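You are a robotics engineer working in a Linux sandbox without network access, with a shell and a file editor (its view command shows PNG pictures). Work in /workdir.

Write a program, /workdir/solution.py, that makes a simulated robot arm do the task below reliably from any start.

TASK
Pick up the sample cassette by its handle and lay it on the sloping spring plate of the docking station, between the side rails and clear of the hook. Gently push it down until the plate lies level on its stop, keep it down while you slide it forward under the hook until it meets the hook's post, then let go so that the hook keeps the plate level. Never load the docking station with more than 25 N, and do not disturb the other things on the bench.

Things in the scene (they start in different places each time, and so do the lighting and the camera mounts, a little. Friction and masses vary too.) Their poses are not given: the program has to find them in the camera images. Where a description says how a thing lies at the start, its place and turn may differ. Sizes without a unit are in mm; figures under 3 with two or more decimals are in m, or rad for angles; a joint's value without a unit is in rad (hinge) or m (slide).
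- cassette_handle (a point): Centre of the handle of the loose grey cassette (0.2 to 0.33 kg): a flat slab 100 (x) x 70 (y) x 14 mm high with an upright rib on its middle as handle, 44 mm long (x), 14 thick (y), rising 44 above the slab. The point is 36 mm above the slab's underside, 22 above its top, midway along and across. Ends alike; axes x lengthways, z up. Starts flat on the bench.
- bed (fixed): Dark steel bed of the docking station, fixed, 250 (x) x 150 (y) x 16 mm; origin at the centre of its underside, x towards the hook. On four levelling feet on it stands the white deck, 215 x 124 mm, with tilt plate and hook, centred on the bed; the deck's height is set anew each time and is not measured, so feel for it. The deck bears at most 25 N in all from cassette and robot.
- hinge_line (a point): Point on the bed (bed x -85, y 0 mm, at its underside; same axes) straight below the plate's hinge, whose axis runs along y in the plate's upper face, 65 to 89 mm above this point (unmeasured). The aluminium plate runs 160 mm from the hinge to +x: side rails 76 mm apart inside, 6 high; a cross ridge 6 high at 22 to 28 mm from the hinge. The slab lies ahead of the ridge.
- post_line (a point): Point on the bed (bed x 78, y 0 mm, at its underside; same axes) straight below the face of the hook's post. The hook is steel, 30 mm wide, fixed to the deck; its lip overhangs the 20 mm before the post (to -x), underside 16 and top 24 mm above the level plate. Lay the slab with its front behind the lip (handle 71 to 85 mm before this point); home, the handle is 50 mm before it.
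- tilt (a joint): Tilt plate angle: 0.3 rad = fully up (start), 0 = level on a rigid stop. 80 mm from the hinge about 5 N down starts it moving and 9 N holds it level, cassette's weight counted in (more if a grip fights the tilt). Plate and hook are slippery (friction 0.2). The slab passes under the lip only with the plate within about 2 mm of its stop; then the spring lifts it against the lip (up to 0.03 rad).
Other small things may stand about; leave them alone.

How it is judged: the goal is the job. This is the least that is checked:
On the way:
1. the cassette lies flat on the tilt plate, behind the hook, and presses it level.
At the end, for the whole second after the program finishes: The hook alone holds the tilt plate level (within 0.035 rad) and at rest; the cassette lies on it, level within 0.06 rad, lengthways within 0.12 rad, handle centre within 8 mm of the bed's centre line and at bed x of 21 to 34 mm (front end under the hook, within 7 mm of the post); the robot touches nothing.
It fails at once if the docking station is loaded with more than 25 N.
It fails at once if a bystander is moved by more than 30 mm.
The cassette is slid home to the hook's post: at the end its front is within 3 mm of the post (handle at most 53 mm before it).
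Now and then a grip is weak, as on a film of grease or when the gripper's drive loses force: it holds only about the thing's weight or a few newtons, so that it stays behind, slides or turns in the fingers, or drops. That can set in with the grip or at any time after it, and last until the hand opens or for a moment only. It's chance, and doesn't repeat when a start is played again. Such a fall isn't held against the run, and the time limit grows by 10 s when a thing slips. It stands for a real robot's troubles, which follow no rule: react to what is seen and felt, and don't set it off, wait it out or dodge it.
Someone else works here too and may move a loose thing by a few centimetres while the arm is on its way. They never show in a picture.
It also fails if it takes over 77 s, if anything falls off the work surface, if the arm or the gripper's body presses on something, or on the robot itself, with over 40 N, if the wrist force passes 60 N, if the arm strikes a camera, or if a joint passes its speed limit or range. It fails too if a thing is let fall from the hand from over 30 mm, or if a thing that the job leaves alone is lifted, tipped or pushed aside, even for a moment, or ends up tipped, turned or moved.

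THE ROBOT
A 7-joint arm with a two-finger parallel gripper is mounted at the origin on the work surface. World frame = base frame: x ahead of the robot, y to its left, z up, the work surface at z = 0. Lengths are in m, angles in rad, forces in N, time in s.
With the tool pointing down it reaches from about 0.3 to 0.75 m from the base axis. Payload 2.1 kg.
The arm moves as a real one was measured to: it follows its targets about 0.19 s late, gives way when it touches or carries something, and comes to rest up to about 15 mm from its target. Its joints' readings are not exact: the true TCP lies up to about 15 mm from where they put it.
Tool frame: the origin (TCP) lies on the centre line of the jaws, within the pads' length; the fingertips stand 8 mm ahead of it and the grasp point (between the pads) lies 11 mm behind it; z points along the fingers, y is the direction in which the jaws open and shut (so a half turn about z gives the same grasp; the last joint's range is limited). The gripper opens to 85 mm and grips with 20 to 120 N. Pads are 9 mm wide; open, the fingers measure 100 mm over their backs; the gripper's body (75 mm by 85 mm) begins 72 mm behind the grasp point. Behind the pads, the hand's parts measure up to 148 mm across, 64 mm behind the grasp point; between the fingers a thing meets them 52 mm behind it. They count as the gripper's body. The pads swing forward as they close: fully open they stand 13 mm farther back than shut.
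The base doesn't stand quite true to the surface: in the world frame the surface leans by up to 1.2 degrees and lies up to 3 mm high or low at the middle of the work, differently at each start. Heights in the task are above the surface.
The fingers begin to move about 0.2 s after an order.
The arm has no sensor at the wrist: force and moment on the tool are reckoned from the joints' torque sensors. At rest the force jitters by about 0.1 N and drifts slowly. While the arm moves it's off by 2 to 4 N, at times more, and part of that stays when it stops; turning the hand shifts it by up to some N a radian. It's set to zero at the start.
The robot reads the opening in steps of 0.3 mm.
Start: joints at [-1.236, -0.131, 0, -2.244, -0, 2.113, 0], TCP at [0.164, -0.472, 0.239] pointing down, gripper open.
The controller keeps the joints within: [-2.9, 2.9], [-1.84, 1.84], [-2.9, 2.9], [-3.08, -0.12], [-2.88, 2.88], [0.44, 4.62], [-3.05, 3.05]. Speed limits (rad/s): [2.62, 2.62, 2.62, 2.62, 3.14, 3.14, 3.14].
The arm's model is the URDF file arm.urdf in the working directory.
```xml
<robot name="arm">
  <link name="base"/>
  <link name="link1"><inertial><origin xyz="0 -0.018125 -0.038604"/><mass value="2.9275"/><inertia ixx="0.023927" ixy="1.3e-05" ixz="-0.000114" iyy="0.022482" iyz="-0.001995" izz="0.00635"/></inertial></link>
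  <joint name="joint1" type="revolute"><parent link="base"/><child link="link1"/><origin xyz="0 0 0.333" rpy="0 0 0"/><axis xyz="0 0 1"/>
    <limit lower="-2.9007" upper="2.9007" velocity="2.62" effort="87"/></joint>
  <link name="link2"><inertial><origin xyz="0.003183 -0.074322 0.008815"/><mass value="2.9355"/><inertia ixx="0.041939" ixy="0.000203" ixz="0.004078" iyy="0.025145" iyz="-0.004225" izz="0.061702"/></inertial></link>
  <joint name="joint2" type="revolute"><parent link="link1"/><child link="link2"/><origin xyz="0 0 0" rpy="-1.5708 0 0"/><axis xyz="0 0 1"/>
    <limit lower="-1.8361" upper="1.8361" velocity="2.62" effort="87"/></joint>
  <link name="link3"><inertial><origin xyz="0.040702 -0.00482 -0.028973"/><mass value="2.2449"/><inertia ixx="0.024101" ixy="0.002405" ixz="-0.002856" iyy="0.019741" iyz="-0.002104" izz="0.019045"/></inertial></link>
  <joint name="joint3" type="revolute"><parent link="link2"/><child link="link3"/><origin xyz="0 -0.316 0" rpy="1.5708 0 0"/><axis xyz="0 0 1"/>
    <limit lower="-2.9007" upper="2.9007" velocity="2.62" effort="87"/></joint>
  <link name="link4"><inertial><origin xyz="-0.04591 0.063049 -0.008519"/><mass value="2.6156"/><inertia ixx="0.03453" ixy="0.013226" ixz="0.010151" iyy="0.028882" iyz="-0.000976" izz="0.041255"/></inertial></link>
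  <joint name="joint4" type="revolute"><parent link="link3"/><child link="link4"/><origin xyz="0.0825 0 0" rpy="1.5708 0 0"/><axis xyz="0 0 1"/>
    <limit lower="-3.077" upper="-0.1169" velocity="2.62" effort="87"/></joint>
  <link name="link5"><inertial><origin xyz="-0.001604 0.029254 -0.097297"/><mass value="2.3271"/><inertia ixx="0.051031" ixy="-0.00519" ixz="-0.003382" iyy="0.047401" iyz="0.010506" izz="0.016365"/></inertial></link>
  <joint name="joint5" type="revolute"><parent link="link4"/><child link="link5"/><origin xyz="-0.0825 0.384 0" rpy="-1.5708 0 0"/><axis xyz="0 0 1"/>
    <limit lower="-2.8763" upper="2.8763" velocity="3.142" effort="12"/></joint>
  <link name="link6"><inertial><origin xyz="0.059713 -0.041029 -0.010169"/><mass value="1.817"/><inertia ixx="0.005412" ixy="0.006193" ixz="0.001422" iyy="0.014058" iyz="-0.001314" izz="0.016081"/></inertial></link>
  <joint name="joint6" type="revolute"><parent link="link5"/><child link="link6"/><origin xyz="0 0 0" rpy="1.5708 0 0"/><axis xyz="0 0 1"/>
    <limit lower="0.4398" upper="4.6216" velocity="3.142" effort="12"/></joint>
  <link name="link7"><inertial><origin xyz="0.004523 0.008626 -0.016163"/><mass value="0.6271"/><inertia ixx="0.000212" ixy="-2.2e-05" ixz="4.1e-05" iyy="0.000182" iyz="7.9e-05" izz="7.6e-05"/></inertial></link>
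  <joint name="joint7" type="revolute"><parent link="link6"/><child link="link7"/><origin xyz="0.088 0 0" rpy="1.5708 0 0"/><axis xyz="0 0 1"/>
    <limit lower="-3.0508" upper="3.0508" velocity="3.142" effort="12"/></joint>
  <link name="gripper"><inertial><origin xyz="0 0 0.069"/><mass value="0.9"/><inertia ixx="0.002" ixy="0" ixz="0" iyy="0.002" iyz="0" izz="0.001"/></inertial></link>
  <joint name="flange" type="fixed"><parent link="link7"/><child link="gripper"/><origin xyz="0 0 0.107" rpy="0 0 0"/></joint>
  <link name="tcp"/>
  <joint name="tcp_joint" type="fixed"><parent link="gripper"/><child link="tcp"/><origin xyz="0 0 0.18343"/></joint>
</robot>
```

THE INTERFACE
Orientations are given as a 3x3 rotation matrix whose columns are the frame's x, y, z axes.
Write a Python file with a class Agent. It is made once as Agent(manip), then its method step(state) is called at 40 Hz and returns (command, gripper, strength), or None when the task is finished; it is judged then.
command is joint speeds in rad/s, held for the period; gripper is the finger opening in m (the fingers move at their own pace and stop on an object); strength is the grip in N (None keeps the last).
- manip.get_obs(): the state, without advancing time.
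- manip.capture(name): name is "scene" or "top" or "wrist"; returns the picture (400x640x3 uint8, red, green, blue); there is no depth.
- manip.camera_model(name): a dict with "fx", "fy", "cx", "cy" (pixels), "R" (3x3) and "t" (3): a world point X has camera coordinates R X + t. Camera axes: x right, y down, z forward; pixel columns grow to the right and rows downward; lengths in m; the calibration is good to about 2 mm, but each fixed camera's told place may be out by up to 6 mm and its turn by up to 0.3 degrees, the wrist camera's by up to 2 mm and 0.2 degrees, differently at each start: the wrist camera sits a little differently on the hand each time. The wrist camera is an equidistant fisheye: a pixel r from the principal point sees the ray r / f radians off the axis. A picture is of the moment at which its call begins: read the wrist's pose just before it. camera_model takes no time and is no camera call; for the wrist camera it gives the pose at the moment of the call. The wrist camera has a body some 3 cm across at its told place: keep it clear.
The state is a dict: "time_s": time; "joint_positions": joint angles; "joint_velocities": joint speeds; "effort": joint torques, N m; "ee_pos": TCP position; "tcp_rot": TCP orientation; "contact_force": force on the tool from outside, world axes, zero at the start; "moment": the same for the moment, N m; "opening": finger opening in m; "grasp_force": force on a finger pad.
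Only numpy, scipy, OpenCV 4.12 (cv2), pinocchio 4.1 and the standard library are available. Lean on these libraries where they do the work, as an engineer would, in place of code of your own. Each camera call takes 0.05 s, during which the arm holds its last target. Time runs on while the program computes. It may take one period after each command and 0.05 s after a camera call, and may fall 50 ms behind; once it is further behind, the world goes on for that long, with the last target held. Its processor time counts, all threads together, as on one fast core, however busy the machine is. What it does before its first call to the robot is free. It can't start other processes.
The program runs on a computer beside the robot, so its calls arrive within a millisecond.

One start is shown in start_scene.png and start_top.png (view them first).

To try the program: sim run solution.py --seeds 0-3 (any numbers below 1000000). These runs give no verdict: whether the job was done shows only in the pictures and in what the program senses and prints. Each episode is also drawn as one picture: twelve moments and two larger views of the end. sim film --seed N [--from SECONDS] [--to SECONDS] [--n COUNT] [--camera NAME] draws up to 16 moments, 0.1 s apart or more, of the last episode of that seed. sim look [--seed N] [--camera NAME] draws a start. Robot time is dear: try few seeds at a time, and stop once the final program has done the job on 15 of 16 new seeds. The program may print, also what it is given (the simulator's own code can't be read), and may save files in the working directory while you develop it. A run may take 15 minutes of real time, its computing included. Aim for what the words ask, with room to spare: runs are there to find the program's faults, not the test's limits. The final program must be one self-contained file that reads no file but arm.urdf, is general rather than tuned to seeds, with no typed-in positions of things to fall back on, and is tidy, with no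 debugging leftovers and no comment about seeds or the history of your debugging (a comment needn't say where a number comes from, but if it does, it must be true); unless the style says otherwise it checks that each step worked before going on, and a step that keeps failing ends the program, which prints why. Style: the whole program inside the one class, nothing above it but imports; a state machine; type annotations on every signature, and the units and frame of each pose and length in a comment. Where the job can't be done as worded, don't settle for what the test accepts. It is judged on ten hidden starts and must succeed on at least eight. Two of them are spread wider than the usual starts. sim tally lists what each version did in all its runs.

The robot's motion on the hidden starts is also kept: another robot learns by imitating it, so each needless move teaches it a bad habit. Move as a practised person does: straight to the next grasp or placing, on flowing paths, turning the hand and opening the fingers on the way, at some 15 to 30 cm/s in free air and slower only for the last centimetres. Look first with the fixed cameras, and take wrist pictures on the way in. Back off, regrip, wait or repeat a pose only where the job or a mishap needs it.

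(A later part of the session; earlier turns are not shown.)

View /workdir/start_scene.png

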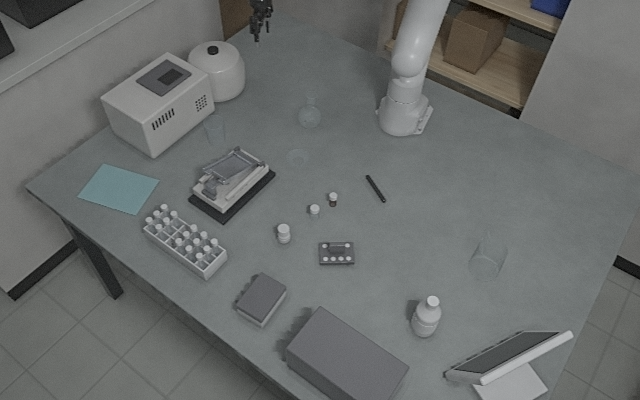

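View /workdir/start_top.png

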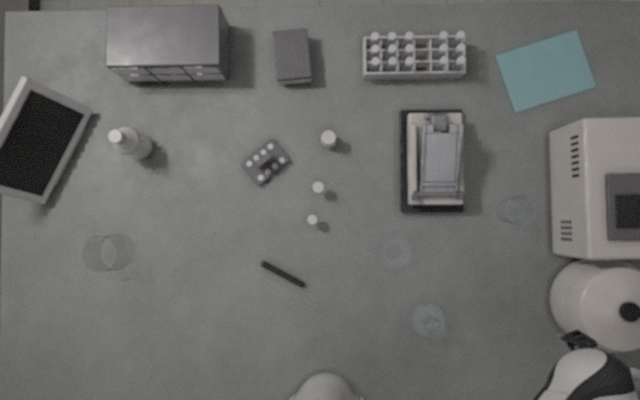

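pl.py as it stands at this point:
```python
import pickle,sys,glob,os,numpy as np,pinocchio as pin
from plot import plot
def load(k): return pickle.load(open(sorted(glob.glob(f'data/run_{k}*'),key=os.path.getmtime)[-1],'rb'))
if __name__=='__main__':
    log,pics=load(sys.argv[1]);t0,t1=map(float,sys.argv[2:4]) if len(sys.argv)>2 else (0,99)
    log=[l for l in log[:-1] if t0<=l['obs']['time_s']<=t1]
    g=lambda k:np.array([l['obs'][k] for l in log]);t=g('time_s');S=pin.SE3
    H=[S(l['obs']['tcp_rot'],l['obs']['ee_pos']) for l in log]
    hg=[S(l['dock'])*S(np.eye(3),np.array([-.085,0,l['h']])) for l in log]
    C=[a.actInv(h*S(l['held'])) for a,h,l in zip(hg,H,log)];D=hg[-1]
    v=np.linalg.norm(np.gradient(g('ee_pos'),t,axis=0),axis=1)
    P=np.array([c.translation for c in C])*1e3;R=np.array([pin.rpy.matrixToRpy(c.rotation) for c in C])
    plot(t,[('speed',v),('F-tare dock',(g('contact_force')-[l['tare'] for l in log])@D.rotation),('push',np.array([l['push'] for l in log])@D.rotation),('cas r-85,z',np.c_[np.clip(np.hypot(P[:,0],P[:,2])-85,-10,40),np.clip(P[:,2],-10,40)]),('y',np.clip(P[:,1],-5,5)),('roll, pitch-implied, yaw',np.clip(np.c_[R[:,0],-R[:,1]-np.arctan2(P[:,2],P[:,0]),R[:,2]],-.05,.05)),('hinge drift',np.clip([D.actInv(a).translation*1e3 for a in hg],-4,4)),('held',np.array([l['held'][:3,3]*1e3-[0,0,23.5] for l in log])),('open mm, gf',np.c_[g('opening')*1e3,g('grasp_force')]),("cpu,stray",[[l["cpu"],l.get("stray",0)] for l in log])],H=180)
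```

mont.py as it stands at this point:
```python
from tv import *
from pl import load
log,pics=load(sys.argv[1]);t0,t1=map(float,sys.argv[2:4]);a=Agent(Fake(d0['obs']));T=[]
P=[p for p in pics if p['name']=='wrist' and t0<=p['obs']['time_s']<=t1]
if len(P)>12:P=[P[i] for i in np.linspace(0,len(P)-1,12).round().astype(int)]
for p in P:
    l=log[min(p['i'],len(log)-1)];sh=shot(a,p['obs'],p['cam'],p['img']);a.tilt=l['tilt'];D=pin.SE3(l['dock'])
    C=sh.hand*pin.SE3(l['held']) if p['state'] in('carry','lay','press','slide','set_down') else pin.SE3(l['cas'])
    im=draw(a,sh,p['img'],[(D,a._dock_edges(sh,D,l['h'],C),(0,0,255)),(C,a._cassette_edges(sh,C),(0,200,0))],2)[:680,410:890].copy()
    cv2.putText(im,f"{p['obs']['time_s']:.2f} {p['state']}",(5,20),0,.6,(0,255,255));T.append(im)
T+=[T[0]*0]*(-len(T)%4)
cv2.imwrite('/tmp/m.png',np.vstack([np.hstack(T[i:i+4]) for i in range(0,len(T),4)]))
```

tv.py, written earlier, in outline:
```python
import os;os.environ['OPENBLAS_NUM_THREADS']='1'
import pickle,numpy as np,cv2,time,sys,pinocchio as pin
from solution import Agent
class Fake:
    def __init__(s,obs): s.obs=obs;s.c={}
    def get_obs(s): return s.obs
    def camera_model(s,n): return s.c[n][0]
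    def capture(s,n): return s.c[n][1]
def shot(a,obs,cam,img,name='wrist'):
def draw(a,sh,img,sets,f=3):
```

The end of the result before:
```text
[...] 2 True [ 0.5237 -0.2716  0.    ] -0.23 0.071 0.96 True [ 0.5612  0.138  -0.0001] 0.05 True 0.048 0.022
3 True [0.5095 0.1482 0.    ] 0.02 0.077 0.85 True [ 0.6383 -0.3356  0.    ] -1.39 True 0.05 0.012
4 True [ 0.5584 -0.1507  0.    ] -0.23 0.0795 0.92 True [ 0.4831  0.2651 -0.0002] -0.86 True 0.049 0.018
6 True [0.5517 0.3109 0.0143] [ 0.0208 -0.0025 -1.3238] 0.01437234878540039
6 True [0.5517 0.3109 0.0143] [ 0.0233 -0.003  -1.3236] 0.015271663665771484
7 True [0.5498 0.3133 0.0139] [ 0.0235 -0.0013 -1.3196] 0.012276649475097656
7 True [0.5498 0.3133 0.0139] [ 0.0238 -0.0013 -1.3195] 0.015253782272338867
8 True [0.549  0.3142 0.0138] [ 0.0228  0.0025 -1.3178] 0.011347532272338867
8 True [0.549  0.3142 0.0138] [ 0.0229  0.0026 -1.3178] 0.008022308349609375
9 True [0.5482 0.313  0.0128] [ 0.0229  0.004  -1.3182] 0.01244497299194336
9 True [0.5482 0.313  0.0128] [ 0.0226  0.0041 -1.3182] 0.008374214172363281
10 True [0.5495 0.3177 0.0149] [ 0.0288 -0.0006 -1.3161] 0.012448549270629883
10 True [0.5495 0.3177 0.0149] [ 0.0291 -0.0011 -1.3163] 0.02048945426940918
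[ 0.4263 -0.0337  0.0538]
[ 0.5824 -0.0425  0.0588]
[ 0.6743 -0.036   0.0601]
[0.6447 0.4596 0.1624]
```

```bash
cd /workdir; sim run dev.py --seeds 2-4; sim run dev.py --seeds 32
```

```text
seed 2: ran (14.72 s, 0.14 s of it while the program computed)
  peaks (forces smoothed over 0.04 s; joint_speed as a share of its limit): {'wrist_N': 15.65, 'joint_speed': 0.28}; upsets: ['cassette was moved 19 mm at 3.1 s']
  printed:
    [0.10] approach [ 532.5 -277.8    0. ] [560.7 141.9   0.1]
    log 532_-278_20890
    [4.33] grasp [ 49.9 404.5 -62.3] [  3.6 -22.8 287.9] load 1.4 h 71.0 felt 0.0 held [-0.   0.  23.5] [0. 0. 0.]
    [4.81] carry [ 49.4 406.  -63.5] [  0.8 -23.2 286.5] load 3.1 h 71.0 felt 0.0 held [-0.   0.9 24.7] [-3.9 -0.2 -5.9]
    [7.51] lay [69.5 -0.9 58.7] [ -16.2 -292.4    8.1] load -2.4 h 68.4 felt 0.0 held [ 0.1  0.6 24.8] [-0.9  3.1 -3.5]
    [8.51] press [80.5 -0.6 24.9] [  -3.2 -300.5    0.2] load 3.9 h 68.8 felt 1.1 held [ 0.1  0.7 24.7] [-1.3  2.6 -3.6]
    [10.31] slide [85.   1.9 -0.9] [5.9 6.7 1.7] load 10.1 h 68.9 felt 1.1 held [ 0.1  0.6 24.8] [-2.6  0.6 -4.3]
    [11.88] release [112.3  -0.8  -0.7] [ 1.3 11.7 -1.8] load 14.4 h 68.7 felt 1.1 held [ 0.5  0.7 24.7] [-6.5 -9.7 -3.3]
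    [12.33] withdraw [112.4  -0.9  -0. ] [ 1.  10.9 -1.8] load 2.1 h 68.7 felt 1.1 held [ 0.5  0.7 24.7] [-6.5 -9.7 -3.3]
    [13.36] done [112.6   0.9  69.2] [1.3 9.1 0.6] load 2.3 h 68.8 felt 1.1 held [ 0.5  0.7 24.7] [-6.5 -9.7 -3.3]
    13.4 s: done, the cassette is home and the hook holds the plate
    final [112.2  -0.5   0.8] [11.4 -9.4 -1.5]
seed 3: ran (21.25 s, 0.15 s of it while the program computed)
  peaks (forces smoothed over 0.04 s; joint_speed as a share of its limit): {'wrist_N': 15.81, 'joint_speed': 0.37}; upsets: ['cassette was moved 25 mm at 1.6 s']
  printed:
    [0.10] approach [482.3 176.8   0. ] [ 627.9 -310.3    0.1]
    log 482_177_20892
    [3.31] grasp [ 197.1 -479.3  -68.6] [   13.3   -30.6 -1400.6] load -1.3 h 77.3 felt 0.0 held [-0.   0.  23.5] [0. 0. 0.]
    [3.78] carry [ 197.1 -476.3  -71.1] [   19.8   -29.8 -1405. ] load -1.5 h 77.3 felt 0.0 held [-1.9  1.3 23.8] [-5.7  4.  -2.8]
    [6.88] lay [71.1 -4.7 57.6] [  -1.4 -299.8    2.3] load -2.8 h 76.8 felt 0.0 held [-1.7  1.1 23.2] [-0.8  2.7 -2.6]
    [8.41] press [87.5 -2.4 27.1] [  -5.5 -302.6    4.6] load 11.8 h 79.3 felt 1.0 held [-2.7  0.9 23.1] [ 3.1 24.1  7.2]
    [10.21] slide [87.8 -0.3  1.9] [-0.9 -1.  -9.7] load 16.4 h 79.3 felt 1.0 held [-2.6  0.8 23.2] [ 4.7 21.9  4.9]
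    11.0 s: the cassette stopped 20 mm short of the post -> let_up
    [10.96] let_up [93.5  0.9  2. ] [-34.   10.4  -0.2] load 16.3 h 79.1 felt 1.0 held [-2.2  0.8 23.1] [ 8.9 12.2  7.8]
    [13.26] regrip [83.4  0.2 26.1] [   5.6 -303.     3.9] load 2.8 h 79.2 felt 1.0 held [-2.2  0.9 23. ] [ 5.6 13.2  6.4]
    [14.48] grasp [73.4 -1.3 20.6] [  21.8 -285.1    3.3] load 1.7 h 79.2 felt 1.0 held [-2.2  0.9 23. ] [ 5.6 13.2  6.4]
    [14.96] press [73.9 -1.8 23. ] [  16.2 -302.5   -3.8] load 4.1 h 79.2 felt 1.0 held [-0.3  1.3 22.3] [-2.7 -2.9 -0.4]
    [16.71] slide [82.7  1.5 -1. ] [1.4 9.8 0.1] load 13.5 h 78.9 felt 1.0 held [-0.4  1.  22.3] [1.6 2.5 0.1]
    [18.41] release [112.5   1.2  -0.8] [-3.6  4.5 -1.5] load 15.6 h 78.9 felt 1.0 held [ 0.   1.  22.3] [-0.8 -7.7 -2.6]
    [18.86] withdraw [112.7   1.1  -0.3] [-3.3  3.6 -1.8] load 7.6 h 78.9 felt 1.0 held [ 0.   1.  22.3] [-0.8 -7.7 -2.6]
    [19.88] done [112.3   2.   69.4] [-4.7  0.3 -1.6] load 3.7 h 78.9 felt 1.0 held [ 0.   1.  22.3] [-0.8 -7.7 -2.6]
    19.9 s: done, the cassette is home and the hook holds the plate
    final [112.9   2.9   1.3] [ -3.3 -17.2  -2.2]
seed 4: ran (15.3 s, 0.15 s of it while the program computed)
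  peaks (forces smoothed over 0.04 s; joint_speed as a share of its limit): {'wrist_N': 13.6, 'joint_speed': 0.38}
  printed:
    [0.10] approach [ 564.2 -132.3    0. ] [479.2 290.9   0. ]
    log 564_-132_20892
    [4.65] grasp [-76.7 394.7 -69.2] [   1.1  -16.8 -601.4] load -0.5 h 77.9 felt 0.0 held [-0.   0.  23.5] [0. 0. 0.]
    [5.12] carry [-79.2 396.8 -71.2] [   6.7   -9.8 -597.8] load 1.2 h 77.9 felt 0.0 held [-1.8  1.6 24.9] [-1.6  8.3  0.3]
    [8.00] lay [73.4  0.3 57.7] [  13.3 -299.6   -6.4] load -3.7 h 78.1 felt 0.0 held [-1.9  1.2 24.7] [-0.9  8.5  0.7]
    [9.07] press [81.1  1.1 25.1] [   1.4 -299.4    1.1] load 5.1 h 77.9 felt 0.4 held [-1.9  1.2 24.7] [-0.8  7.4  0.4]
    [10.88] slide [84.2  0.8  0.2] [2.2 7.3 0.4] load 13.8 h 77.8 felt 0.4 held [-2.   1.3 24.7] [-2.2  9.8 -1.3]
    [12.45] release [112.5  -0.2   0.2] [-0.6  7.3  0.5] load 13.6 h 77.8 felt 0.4 held [-1.7  1.3 24.7] [-2.4 -1.6 -0.8]
    [12.90] withdraw [112.9   0.2   1.1] [-0.5  6.   1.3] load 5.4 h 77.8 felt 0.4 held [-1.7  1.3 24.7] [-2.4 -1.6 -0.8]
    [13.93] done [112.1   0.9  70.5] [-2.8  4.8  0.2] load 1.9 h 77.8 felt 0.4 held [-1.7  1.3 24.7] [-2.4 -1.6 -0.8]
    13.9 s: done, the cassette is home and the hook holds the plate
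    final [112.7  -3.    2.1] [ -2.4 -14.6  -1. ]
seed 2 drawn, picture: /workdir/pics/film_9_2.png
seed 3 drawn, picture: /workdir/pics/film_9_3.png
seed 4 drawn, picture: /workdir/pics/film_9_4.png
3 run
seed 32: ran (14.41 s, 0.16 s of it while the program computed)
  peaks (forces smoothed over 0.04 s; joint_speed as a share of its limit): {'wrist_N': 14.86, 'joint_speed': 0.4}
  printed:
    [0.10] approach [552.5 341.6   0. ] [ 569.3 -234.     0.1]
    log 553_342_20954
    [3.20] grasp [ 155.5 -592.   -68.7] [-23.6  -6.6 307.6] load 0.1 h 80.0 felt 0.0 held [-0.   0.  23.5] [0. 0. 0.]
    [3.67] carry [ 158.1 -591.4  -69.8] [-21.9 -20.3 307.3] load 1.9 h 80.0 felt 0.0 held [ 0.7  1.4 23.9] [-2.8 -7.   0.4]
    [7.10] lay [72.2 -0.9 57.8] [  -0.6 -297.5    3.5] load -1.7 h 75.3 felt 0.0 held [ 1.1  1.4 23.8] [ 5.  -9.1 -0.3]
    [8.28] press [82.4  0.1 25.5] [  -1.3 -297.2   -1.2] load 3.9 h 75.6 felt 0.2 held [ 1.1  1.5 23.9] [ 0.8 -4.7 -1. ]
    [10.07] slide [86.3  0.5  0.6] [-11.3  -0.5  -4. ] load 11.6 h 76.0 felt 0.2 held [ 1.3  1.4 23.8] [ -3.2 -10.9   2.2]
    [11.55] release [112.5  -0.2   0.2] [ 2.2  7.1 -3.8] load 15.1 h 75.8 felt 0.2 held [ 1.4  1.4 23.5] [ -1.6 -18.7  -0.7]
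    [12.03] withdraw [112.7   0.    1. ] [ 2.8  6.4 -3.7] load 1.9 h 75.8 felt 0.2 held [ 1.4  1.4 23.5] [ -1.6 -18.7  -0.7]
    [13.05] done [112.    0.6  70.1] [-1.2  4.2 -1.6] load 0.9 h 75.7 felt 0.2 held [ 1.4  1.4 23.5] [ -1.6 -18.7  -0.7]
    13.1 s: done, the cassette is home and the hook holds the plate
    final [112.4  -0.    1.9] [-0.3 -4.2 -6. ]
seed 32 drawn, picture: /workdir/pics/film_10_32.png
1 run
```

```bash
cd /workdir; python3 pl.py 482 5 15; python3 mont.py 482 5.8 11
```

View /tmp/z.png

View /tmp/m.png

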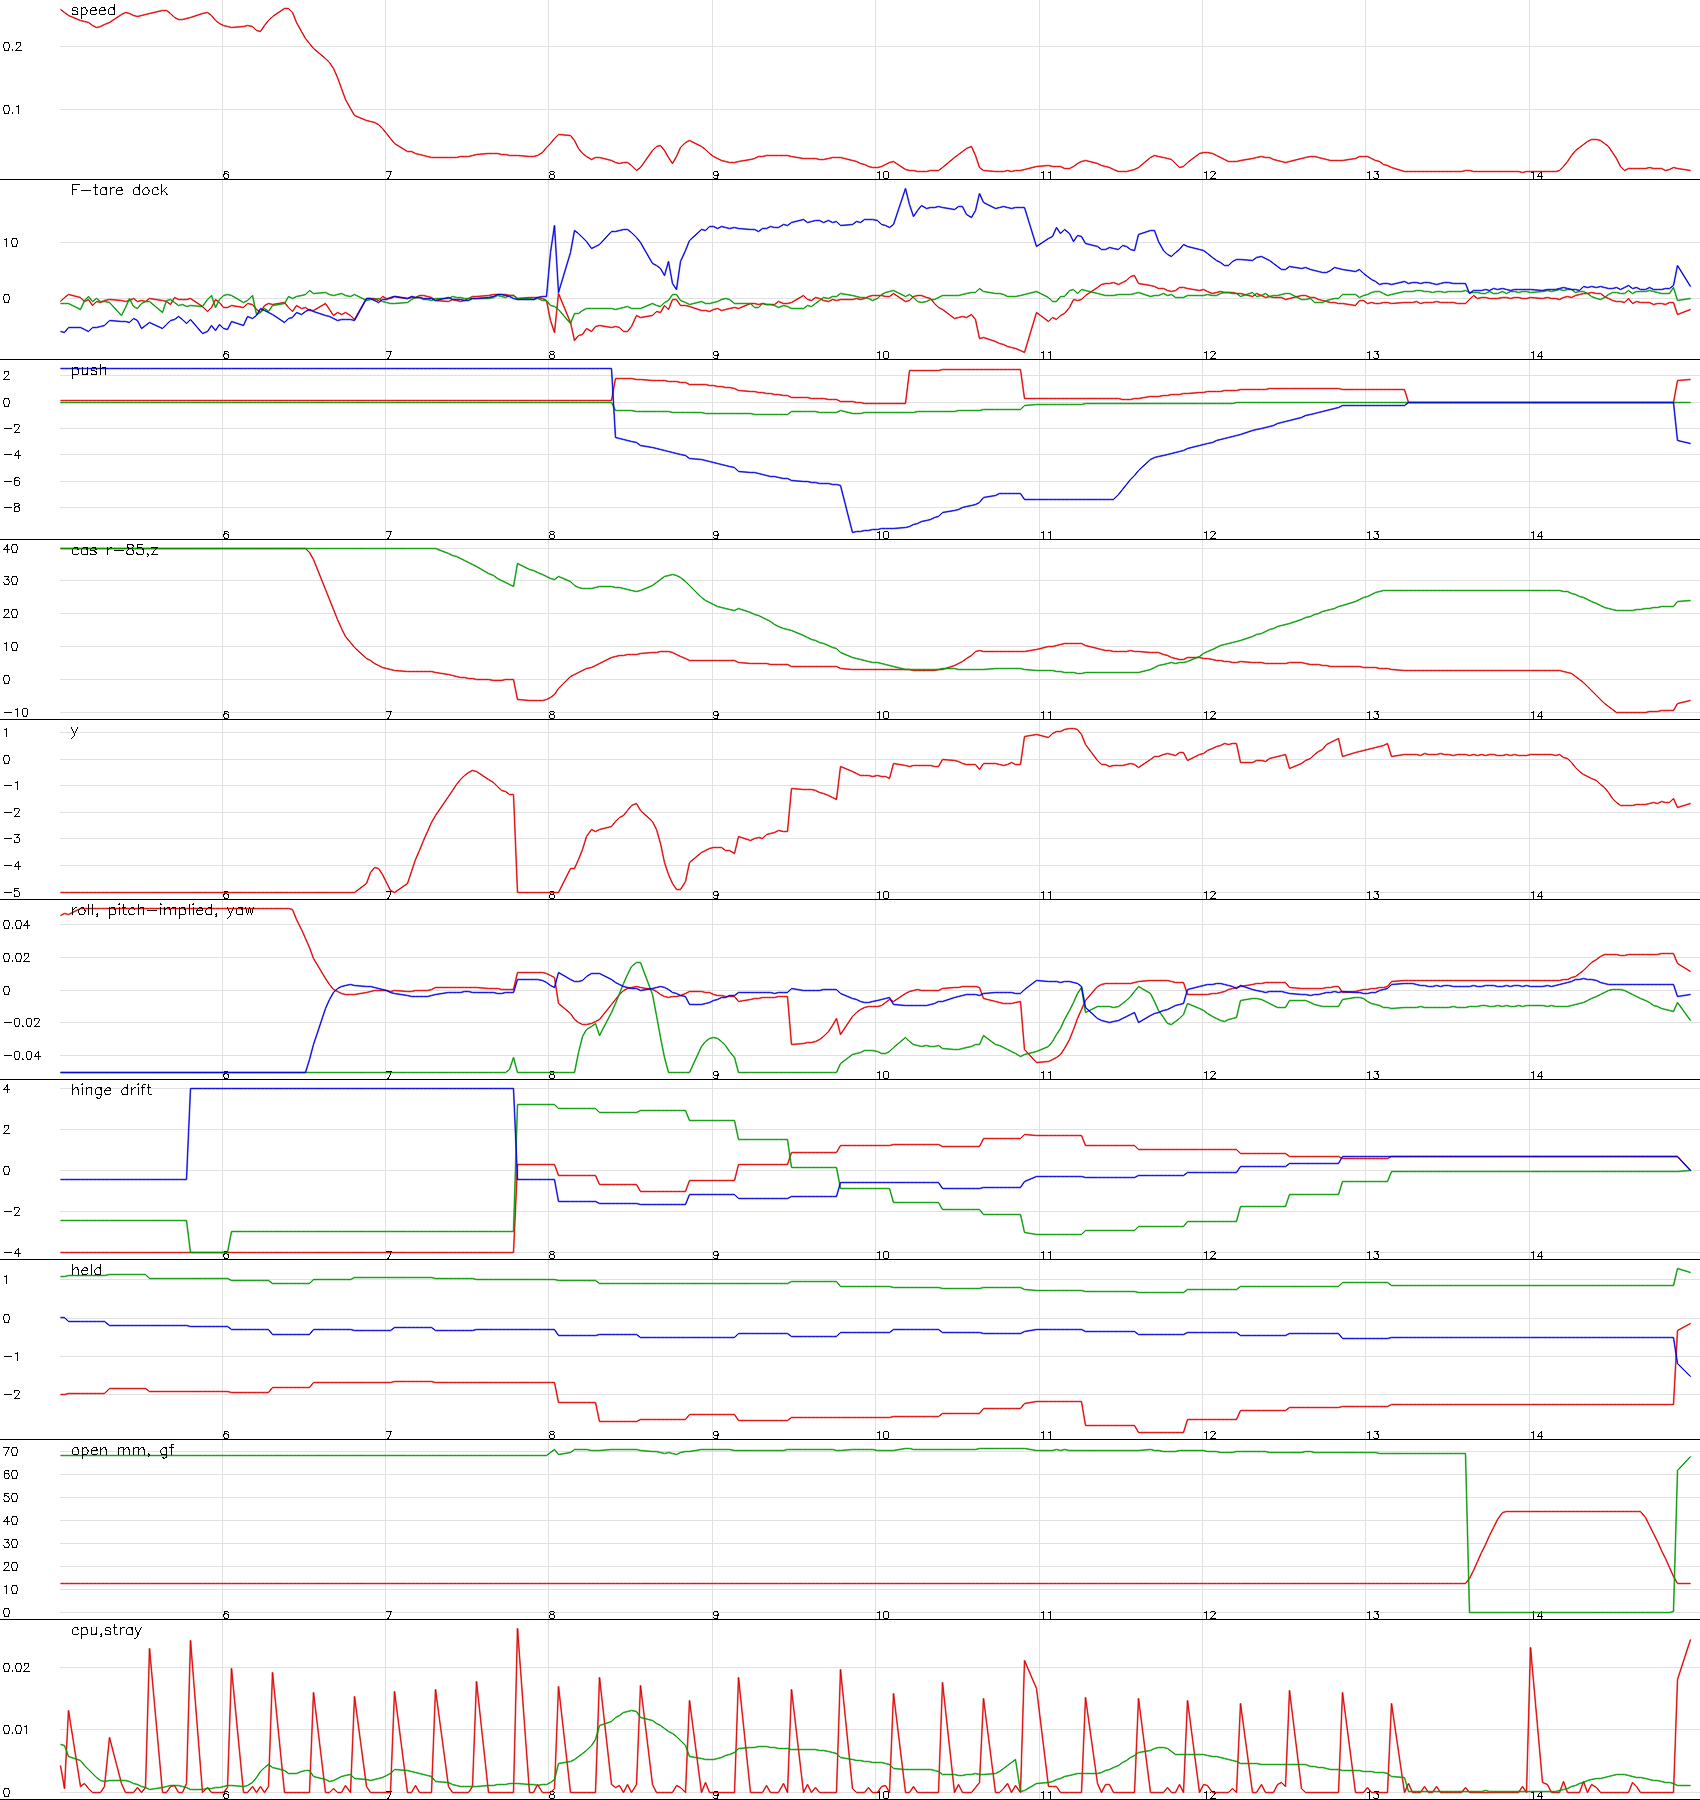

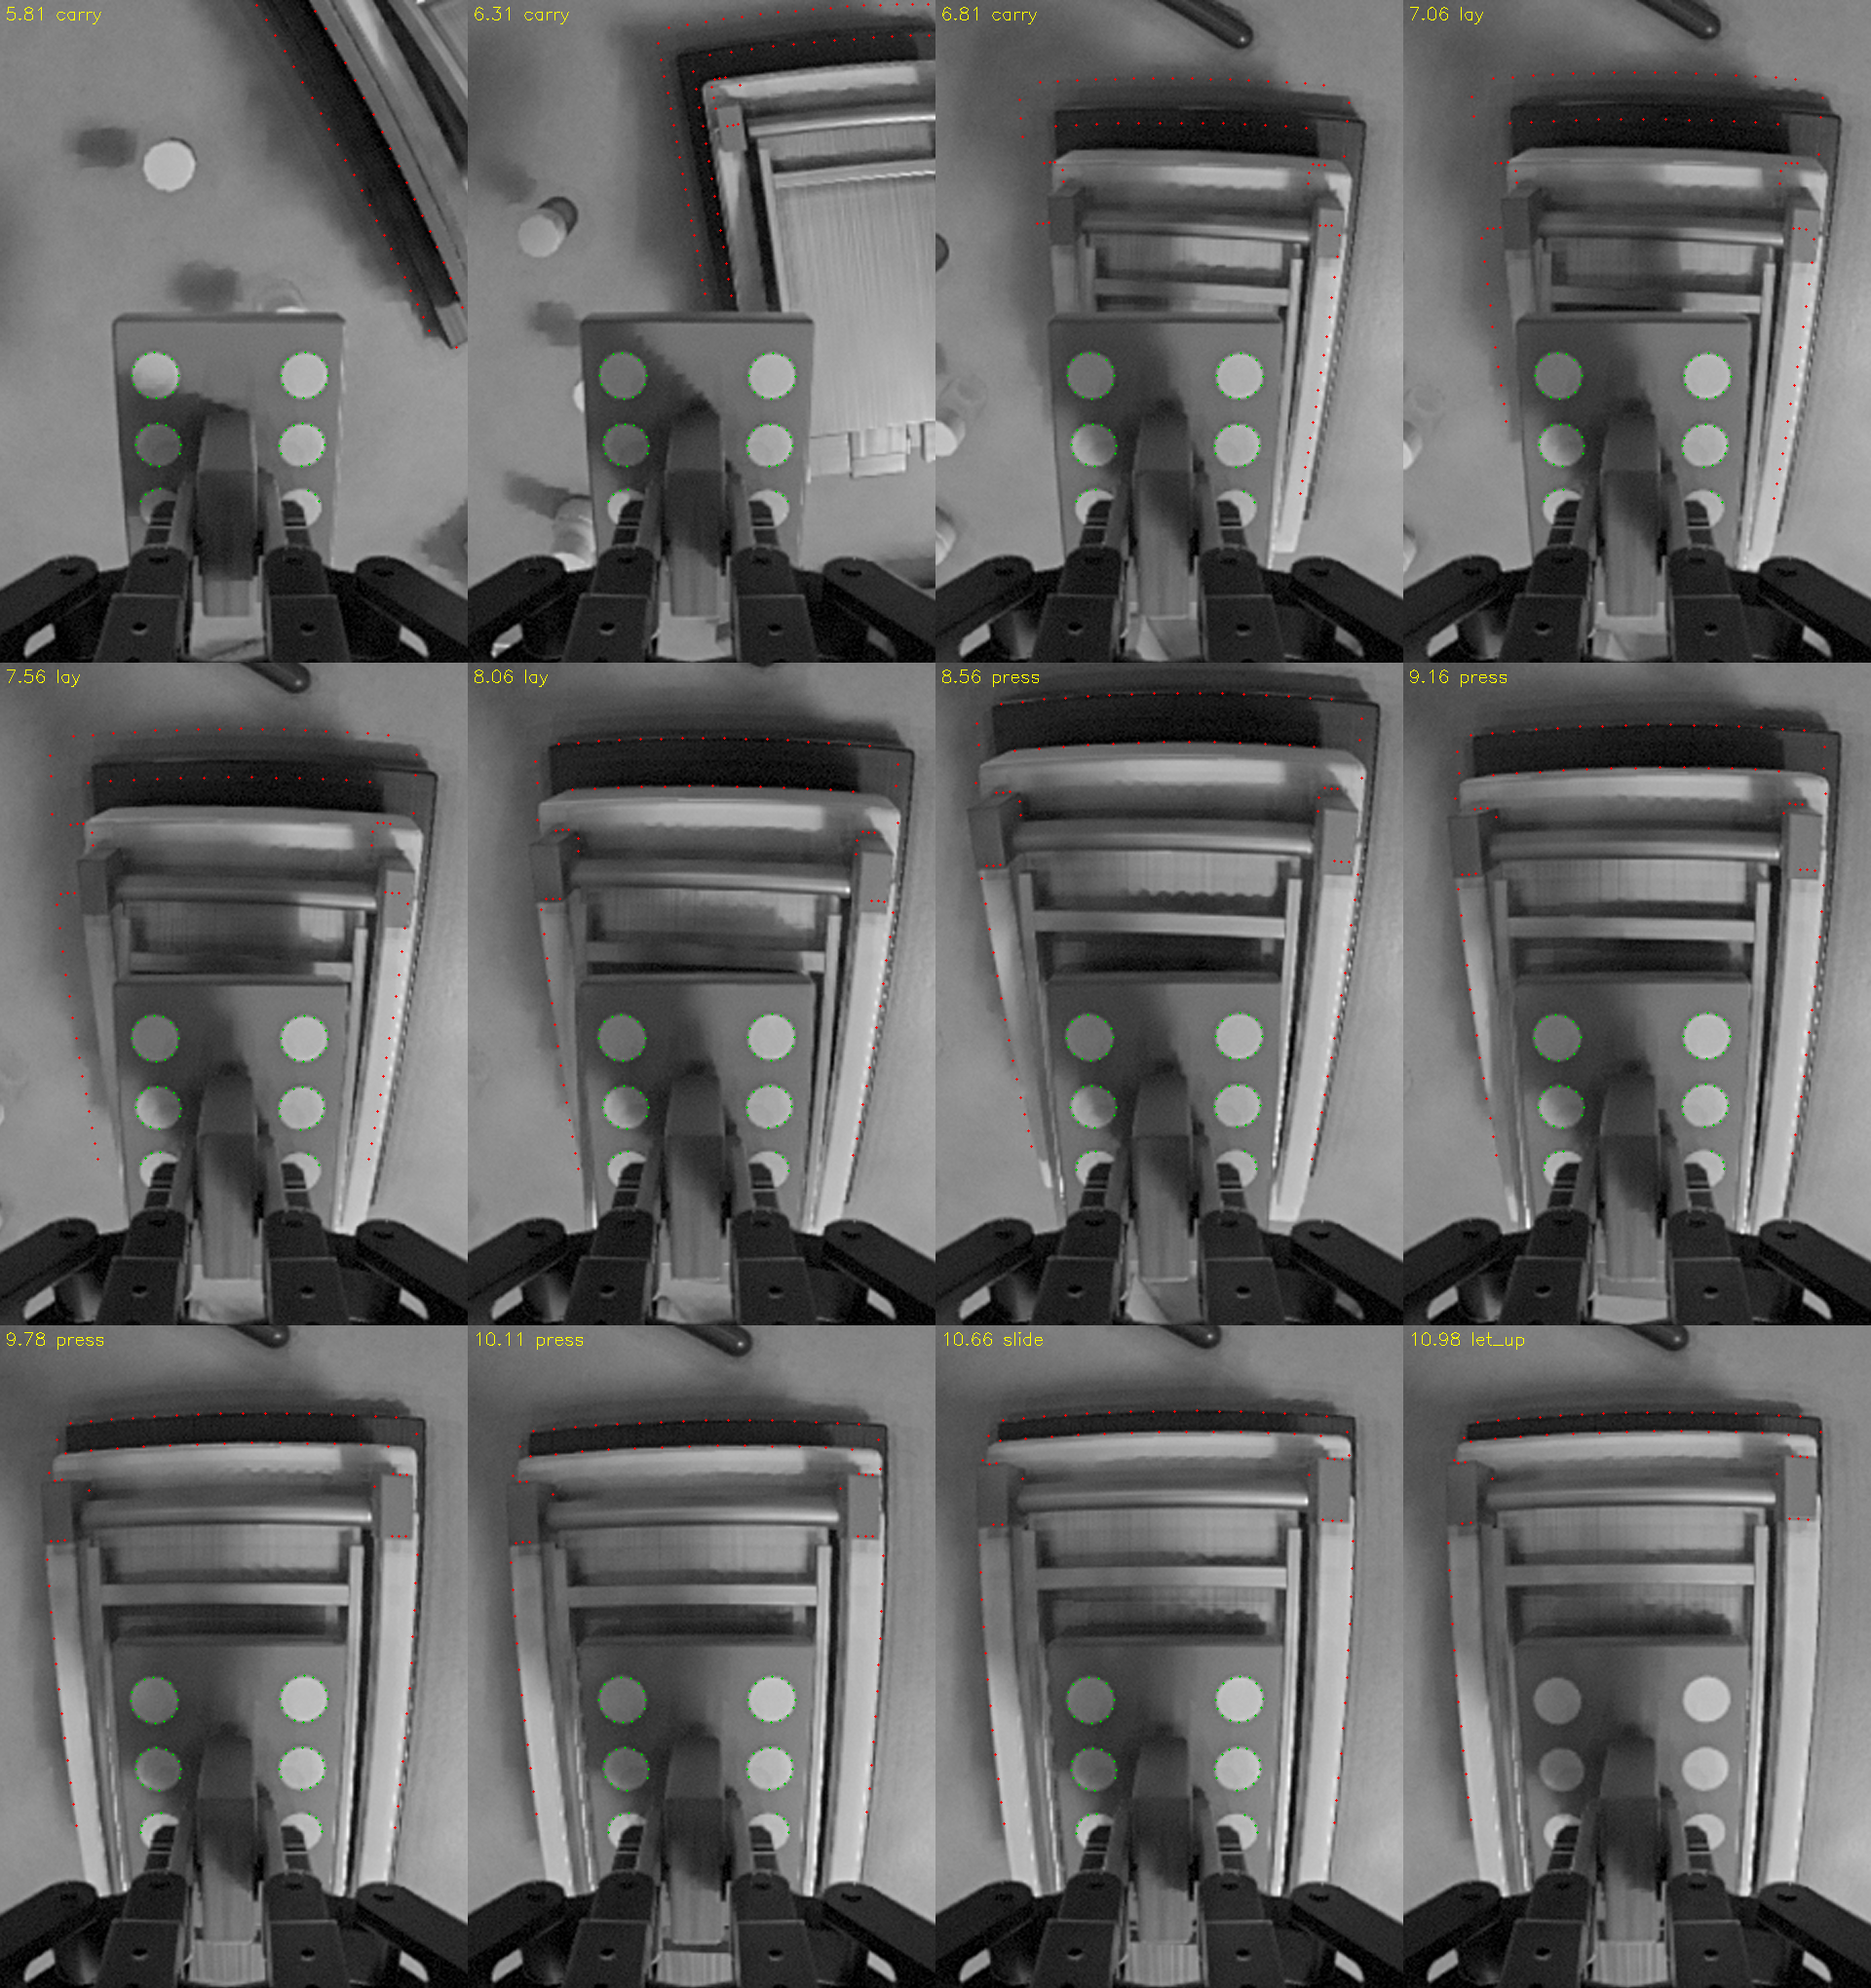

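```bash
cd /workdir; cat > an.py <<'E'
from tv import *
import glob
for f in sorted(glob.glob('data/run_*')):
    log,pics=pickle.load(open(f,'rb'));a=Agent(Fake(d0['obs']))
    cas=[pin.SE3(l['cas']) for l in log if l['state']=='carry'][0];D0=pin.SE3(log[0]['dock']);D=pin.SE3(log[-1]['dock']);h=log[-1]['h']
    lean=lambda P:P.rotation[:2,2]*1e3
    print(f,'cas lean',lean(cas).round(),'dock lean',lean(D).round(),'h0',round(log[0]['h']*1e3,1),round(h*1e3,1),'off',(D0.actInv(D).translation*1e3).round(),'yaw',rpy(D0.actInv(D))[2].round(3),'casz',cas.translation[2].round(3))
    out=[]
    for p in pics:
        if p['state'] not in('carry','lay','press','slide','withdraw'):continue
        l=log[min(p['i'],len(log)-1)];sh=shot(a,p['obs'],p['cam'],p['img']);a.tilt=l['tilt']
        dist=np.linalg.norm(D.actInv(sh.hand.translation)[:2])
        if dist>.2: continue
        C=sh.hand*pin.SE3(l['held']) if p['state']!='withdraw' else pin.SE3(l['cas'])
        P,hh=D,h
        for r in (8,0):
            ft=a._fit(sh,P,a._spread(.01,.03,.03,.005),a._dock_edges(sh,P,hh,C),r,1.0);P,hh=ft.pose,hh+ft.rise
        out.append(np.r_[dist*1e3,lean(P),hh*1e3,ft.share*100,ft.count])
    np.set_printoptions(linewidth=200);print(np.array(out).T.round().astype(int)[:,:30])
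E
python3 an.py
```

```text
data/run_448_264_20645.pkl cas lean [-3. 23.] dock lean [-8. 12.] h0 77.3 76.7 off [ 14. -17.   7.] yaw 0.009 casz 0.006
[[154  89  36  34  23  19  19  19  20  19  20  17  17  15  13  11   9   7   7   6   6  12  19  25  26  26  27]
 [ -6  36   8  -4  -8  -5 -22 -16  -5  -3  -2  -2  -2   2   8  10  -3   0  -2  -1  -9 -13 -12  -8 -22 -21   2]
 [ 74  20  13  32  16   4  27  13  14  13   7   2  11   5   9   8   7   4   4   4 -14 -23   5 -10  -5  -5   5]
 [ 75  80  79  74  77  78  82  80  77  77  78  79  79  80  80  80  78  79  78  78  75  72  75  77  74  74  81]
 [ 73  62  72  78  86  80  84  83  87  85  84  85  82  82  84  81  83  84  83  80  86  88  88  77  94  87  67]
 [ 61  48  62  57  65  51  54  52  68  66  64  63  63  63  63  61  58  56  54  52  57  49  59  40  49  45  64]]
data/run_482_177_20892.pkl cas lean [-26.  25.] dock lean [-44.   2.] h0 77.3 78.9 off [12. -3.  3.] yaw 0.006 casz 0.006
[[185 126  73  23  33  29  27  27  24  20  16  15  13  11  10   9   8   7  11  11  20  19  15  10   8   7   6   5   9  15]
 [-77 -32  -4 -37 -49 -35 -57 -41 -59 -45 -41 -55 -35 -30 -44 -45 -44 -46 -50 -49 -60 -50 -26 -42 -46 -40 -36 -45 -45 -50]
 [110 -27  -2  -1  -3  -6  -7 -10  -7  -9  -7  -5  -5  -7  -5   0  -4  -9  -8  -7 -11 -11  -6   1   4   5   3   4   4   6]
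 [ 81  76  82  78  78  78  78  79  78  79  79  78  80  81  80  80  79  78  77  77  77  78  81  80  80  81  82  80  79  78]
 [ 84  78  64  62  69  68  73  68  74  72  81  78  78  82  81  85  87  83  88  91  73  76  71  76  84  79  88  87  90  81]
 [ 41  50  56  35  65  63  65  67  69  68  82  75  79  83  80  76  76  72  77  80  55  57  52  54  57  53  58  58  61  57]]
data/run_532_-278_20645.pkl cas lean [-25.  -5.] dock lean [-5. 21.] h0 70.9 70.1 off [  2. -15.   1.] yaw 0.008 casz 0.008
[[198 131  67  27  21  17  16  16  14  13  13  11   9   8   6   6   5   5   8  16  24  28  28  30]
 [  0  -2  -1 -10 -17 -16  -6 -11 -10 -12 -10   2  -4  -1  -6  -5  -3 -10  -9 -15 -17 -18 -36  -8]
 [ 21  22  53  28   9  -1  21  14   4   2   3  -5  23  14  13  15  20  10  14  20  19  22  52  24]
 [ 71  71  70  71  68  70  71  70  70  69  67  68  70  70  70  70  70  69  69  68  68  67  64  69]
 [ 85  77  73  83  85  85  82  81  85  82  86  89  88  84  88  90  90  86  86  91  91  88  90  90]
 [ 82  57  61  67  74  86  55  54  55  54  56  58  64  51  56  60  52  50  54  51  50  49  43 110]]
data/run_532_-278_20890.pkl cas lean [-23.  -3.] dock lean [-10.  23.] h0 71.0 68.8 off [  3. -15.   2.] yaw 0.009 casz 0.007
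[[173 111  51  26  20  17  16  13  12  12   9   7   6   6   5   6  13  17  24  27  27  28]
 [ -2  14  -7 -15 -27 -20 -14  -3 -10  -3  -2  -3 -12  -8  -3 -21 -14 -20 -18 -37 -32  -7]
 [ 13 100  40  16  15  10   7   0   6   8   5  15  25  21  28  53  25  37  19  19  46  24]
 [ 71  70  70  71  68  69  69  68  69  69  73  70  66  69  70  64  66  67  68  65  65  69]
 [ 82  71  79  83  85  87  78  89  88  88  82  84  78  96  87  76  94  93  88  90  95  97]
 [ 81  57  67  73  84  87  62  59  58  63  62  51  50  64  58  41  45  51  60  38  52 117]]
data/run_553_342_20954.pkl cas lean [-25.  17.] dock lean [-41.   9.] h0 80.0 75.7 off [ 17. -15.  12.] yaw -0.0 casz 0.01
[[146  85  29  22  20  18  18  17  15  14  11   8   6   5   4   4   6  11  17  24  25  26]
 [-11  -9 -29 -34 -28 -32 -24 -26 -28 -31 -25 -27 -34 -29 -33 -43 -50 -44 -46 -49 -50 -53]
 [ 11  11  -4  10  19  21  12  12   8  17  17  10  12  12  12  17  17  15  17  18  24  15]
 [ 74  68  78  76  75  76  76  77  78  76  76  77  76  77  77  74  74  75  74  75  74  74]
 [ 62  72  66  79  91  84  89  84  87  86  69  84  88  86  88  89  82  87  93  95  94  89]
 [ 56  58  57  56  70  68  70  65  67  66  53  61  59  59  59  59  55  61  62  63  62  75]]
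data/run_564_-132_20892.pkl cas lean [-12.   3.] dock lean [-6. 23.] h0 77.9 77.8 off [13. -9.  5.] yaw 0.017 casz 0.007
[[199 139  86  32  20  18  15  15  14  11  12   9   7   5   5   5   5  11  18  23  29  29  29]
 [ -9 -23   0  -9  -7 -11 -10  -7 -13 -12 -10  14   1  -4  -5  -5  -7  -9  -7  -1  -9  -7 -15]
 [ 25 -28  33  31  25  16  20  22  21  20  19  20  26  29  26  29  29  27  27  24  -4  33  21]
 [ 79  75  80  78  77  76  77  78  77  77  78  79  78  78  78  78  77  77  77  78  82  77  76]
 [ 86  78  80  85  84  86  85  86  84  86  81  73  77  87  86  69  84  86  91  92  85  91  89]
 [ 61  46  61  76  51  84  68  70  66  68  64  55  56  60  59  59  57  60  64  61  57  62  86]]
```

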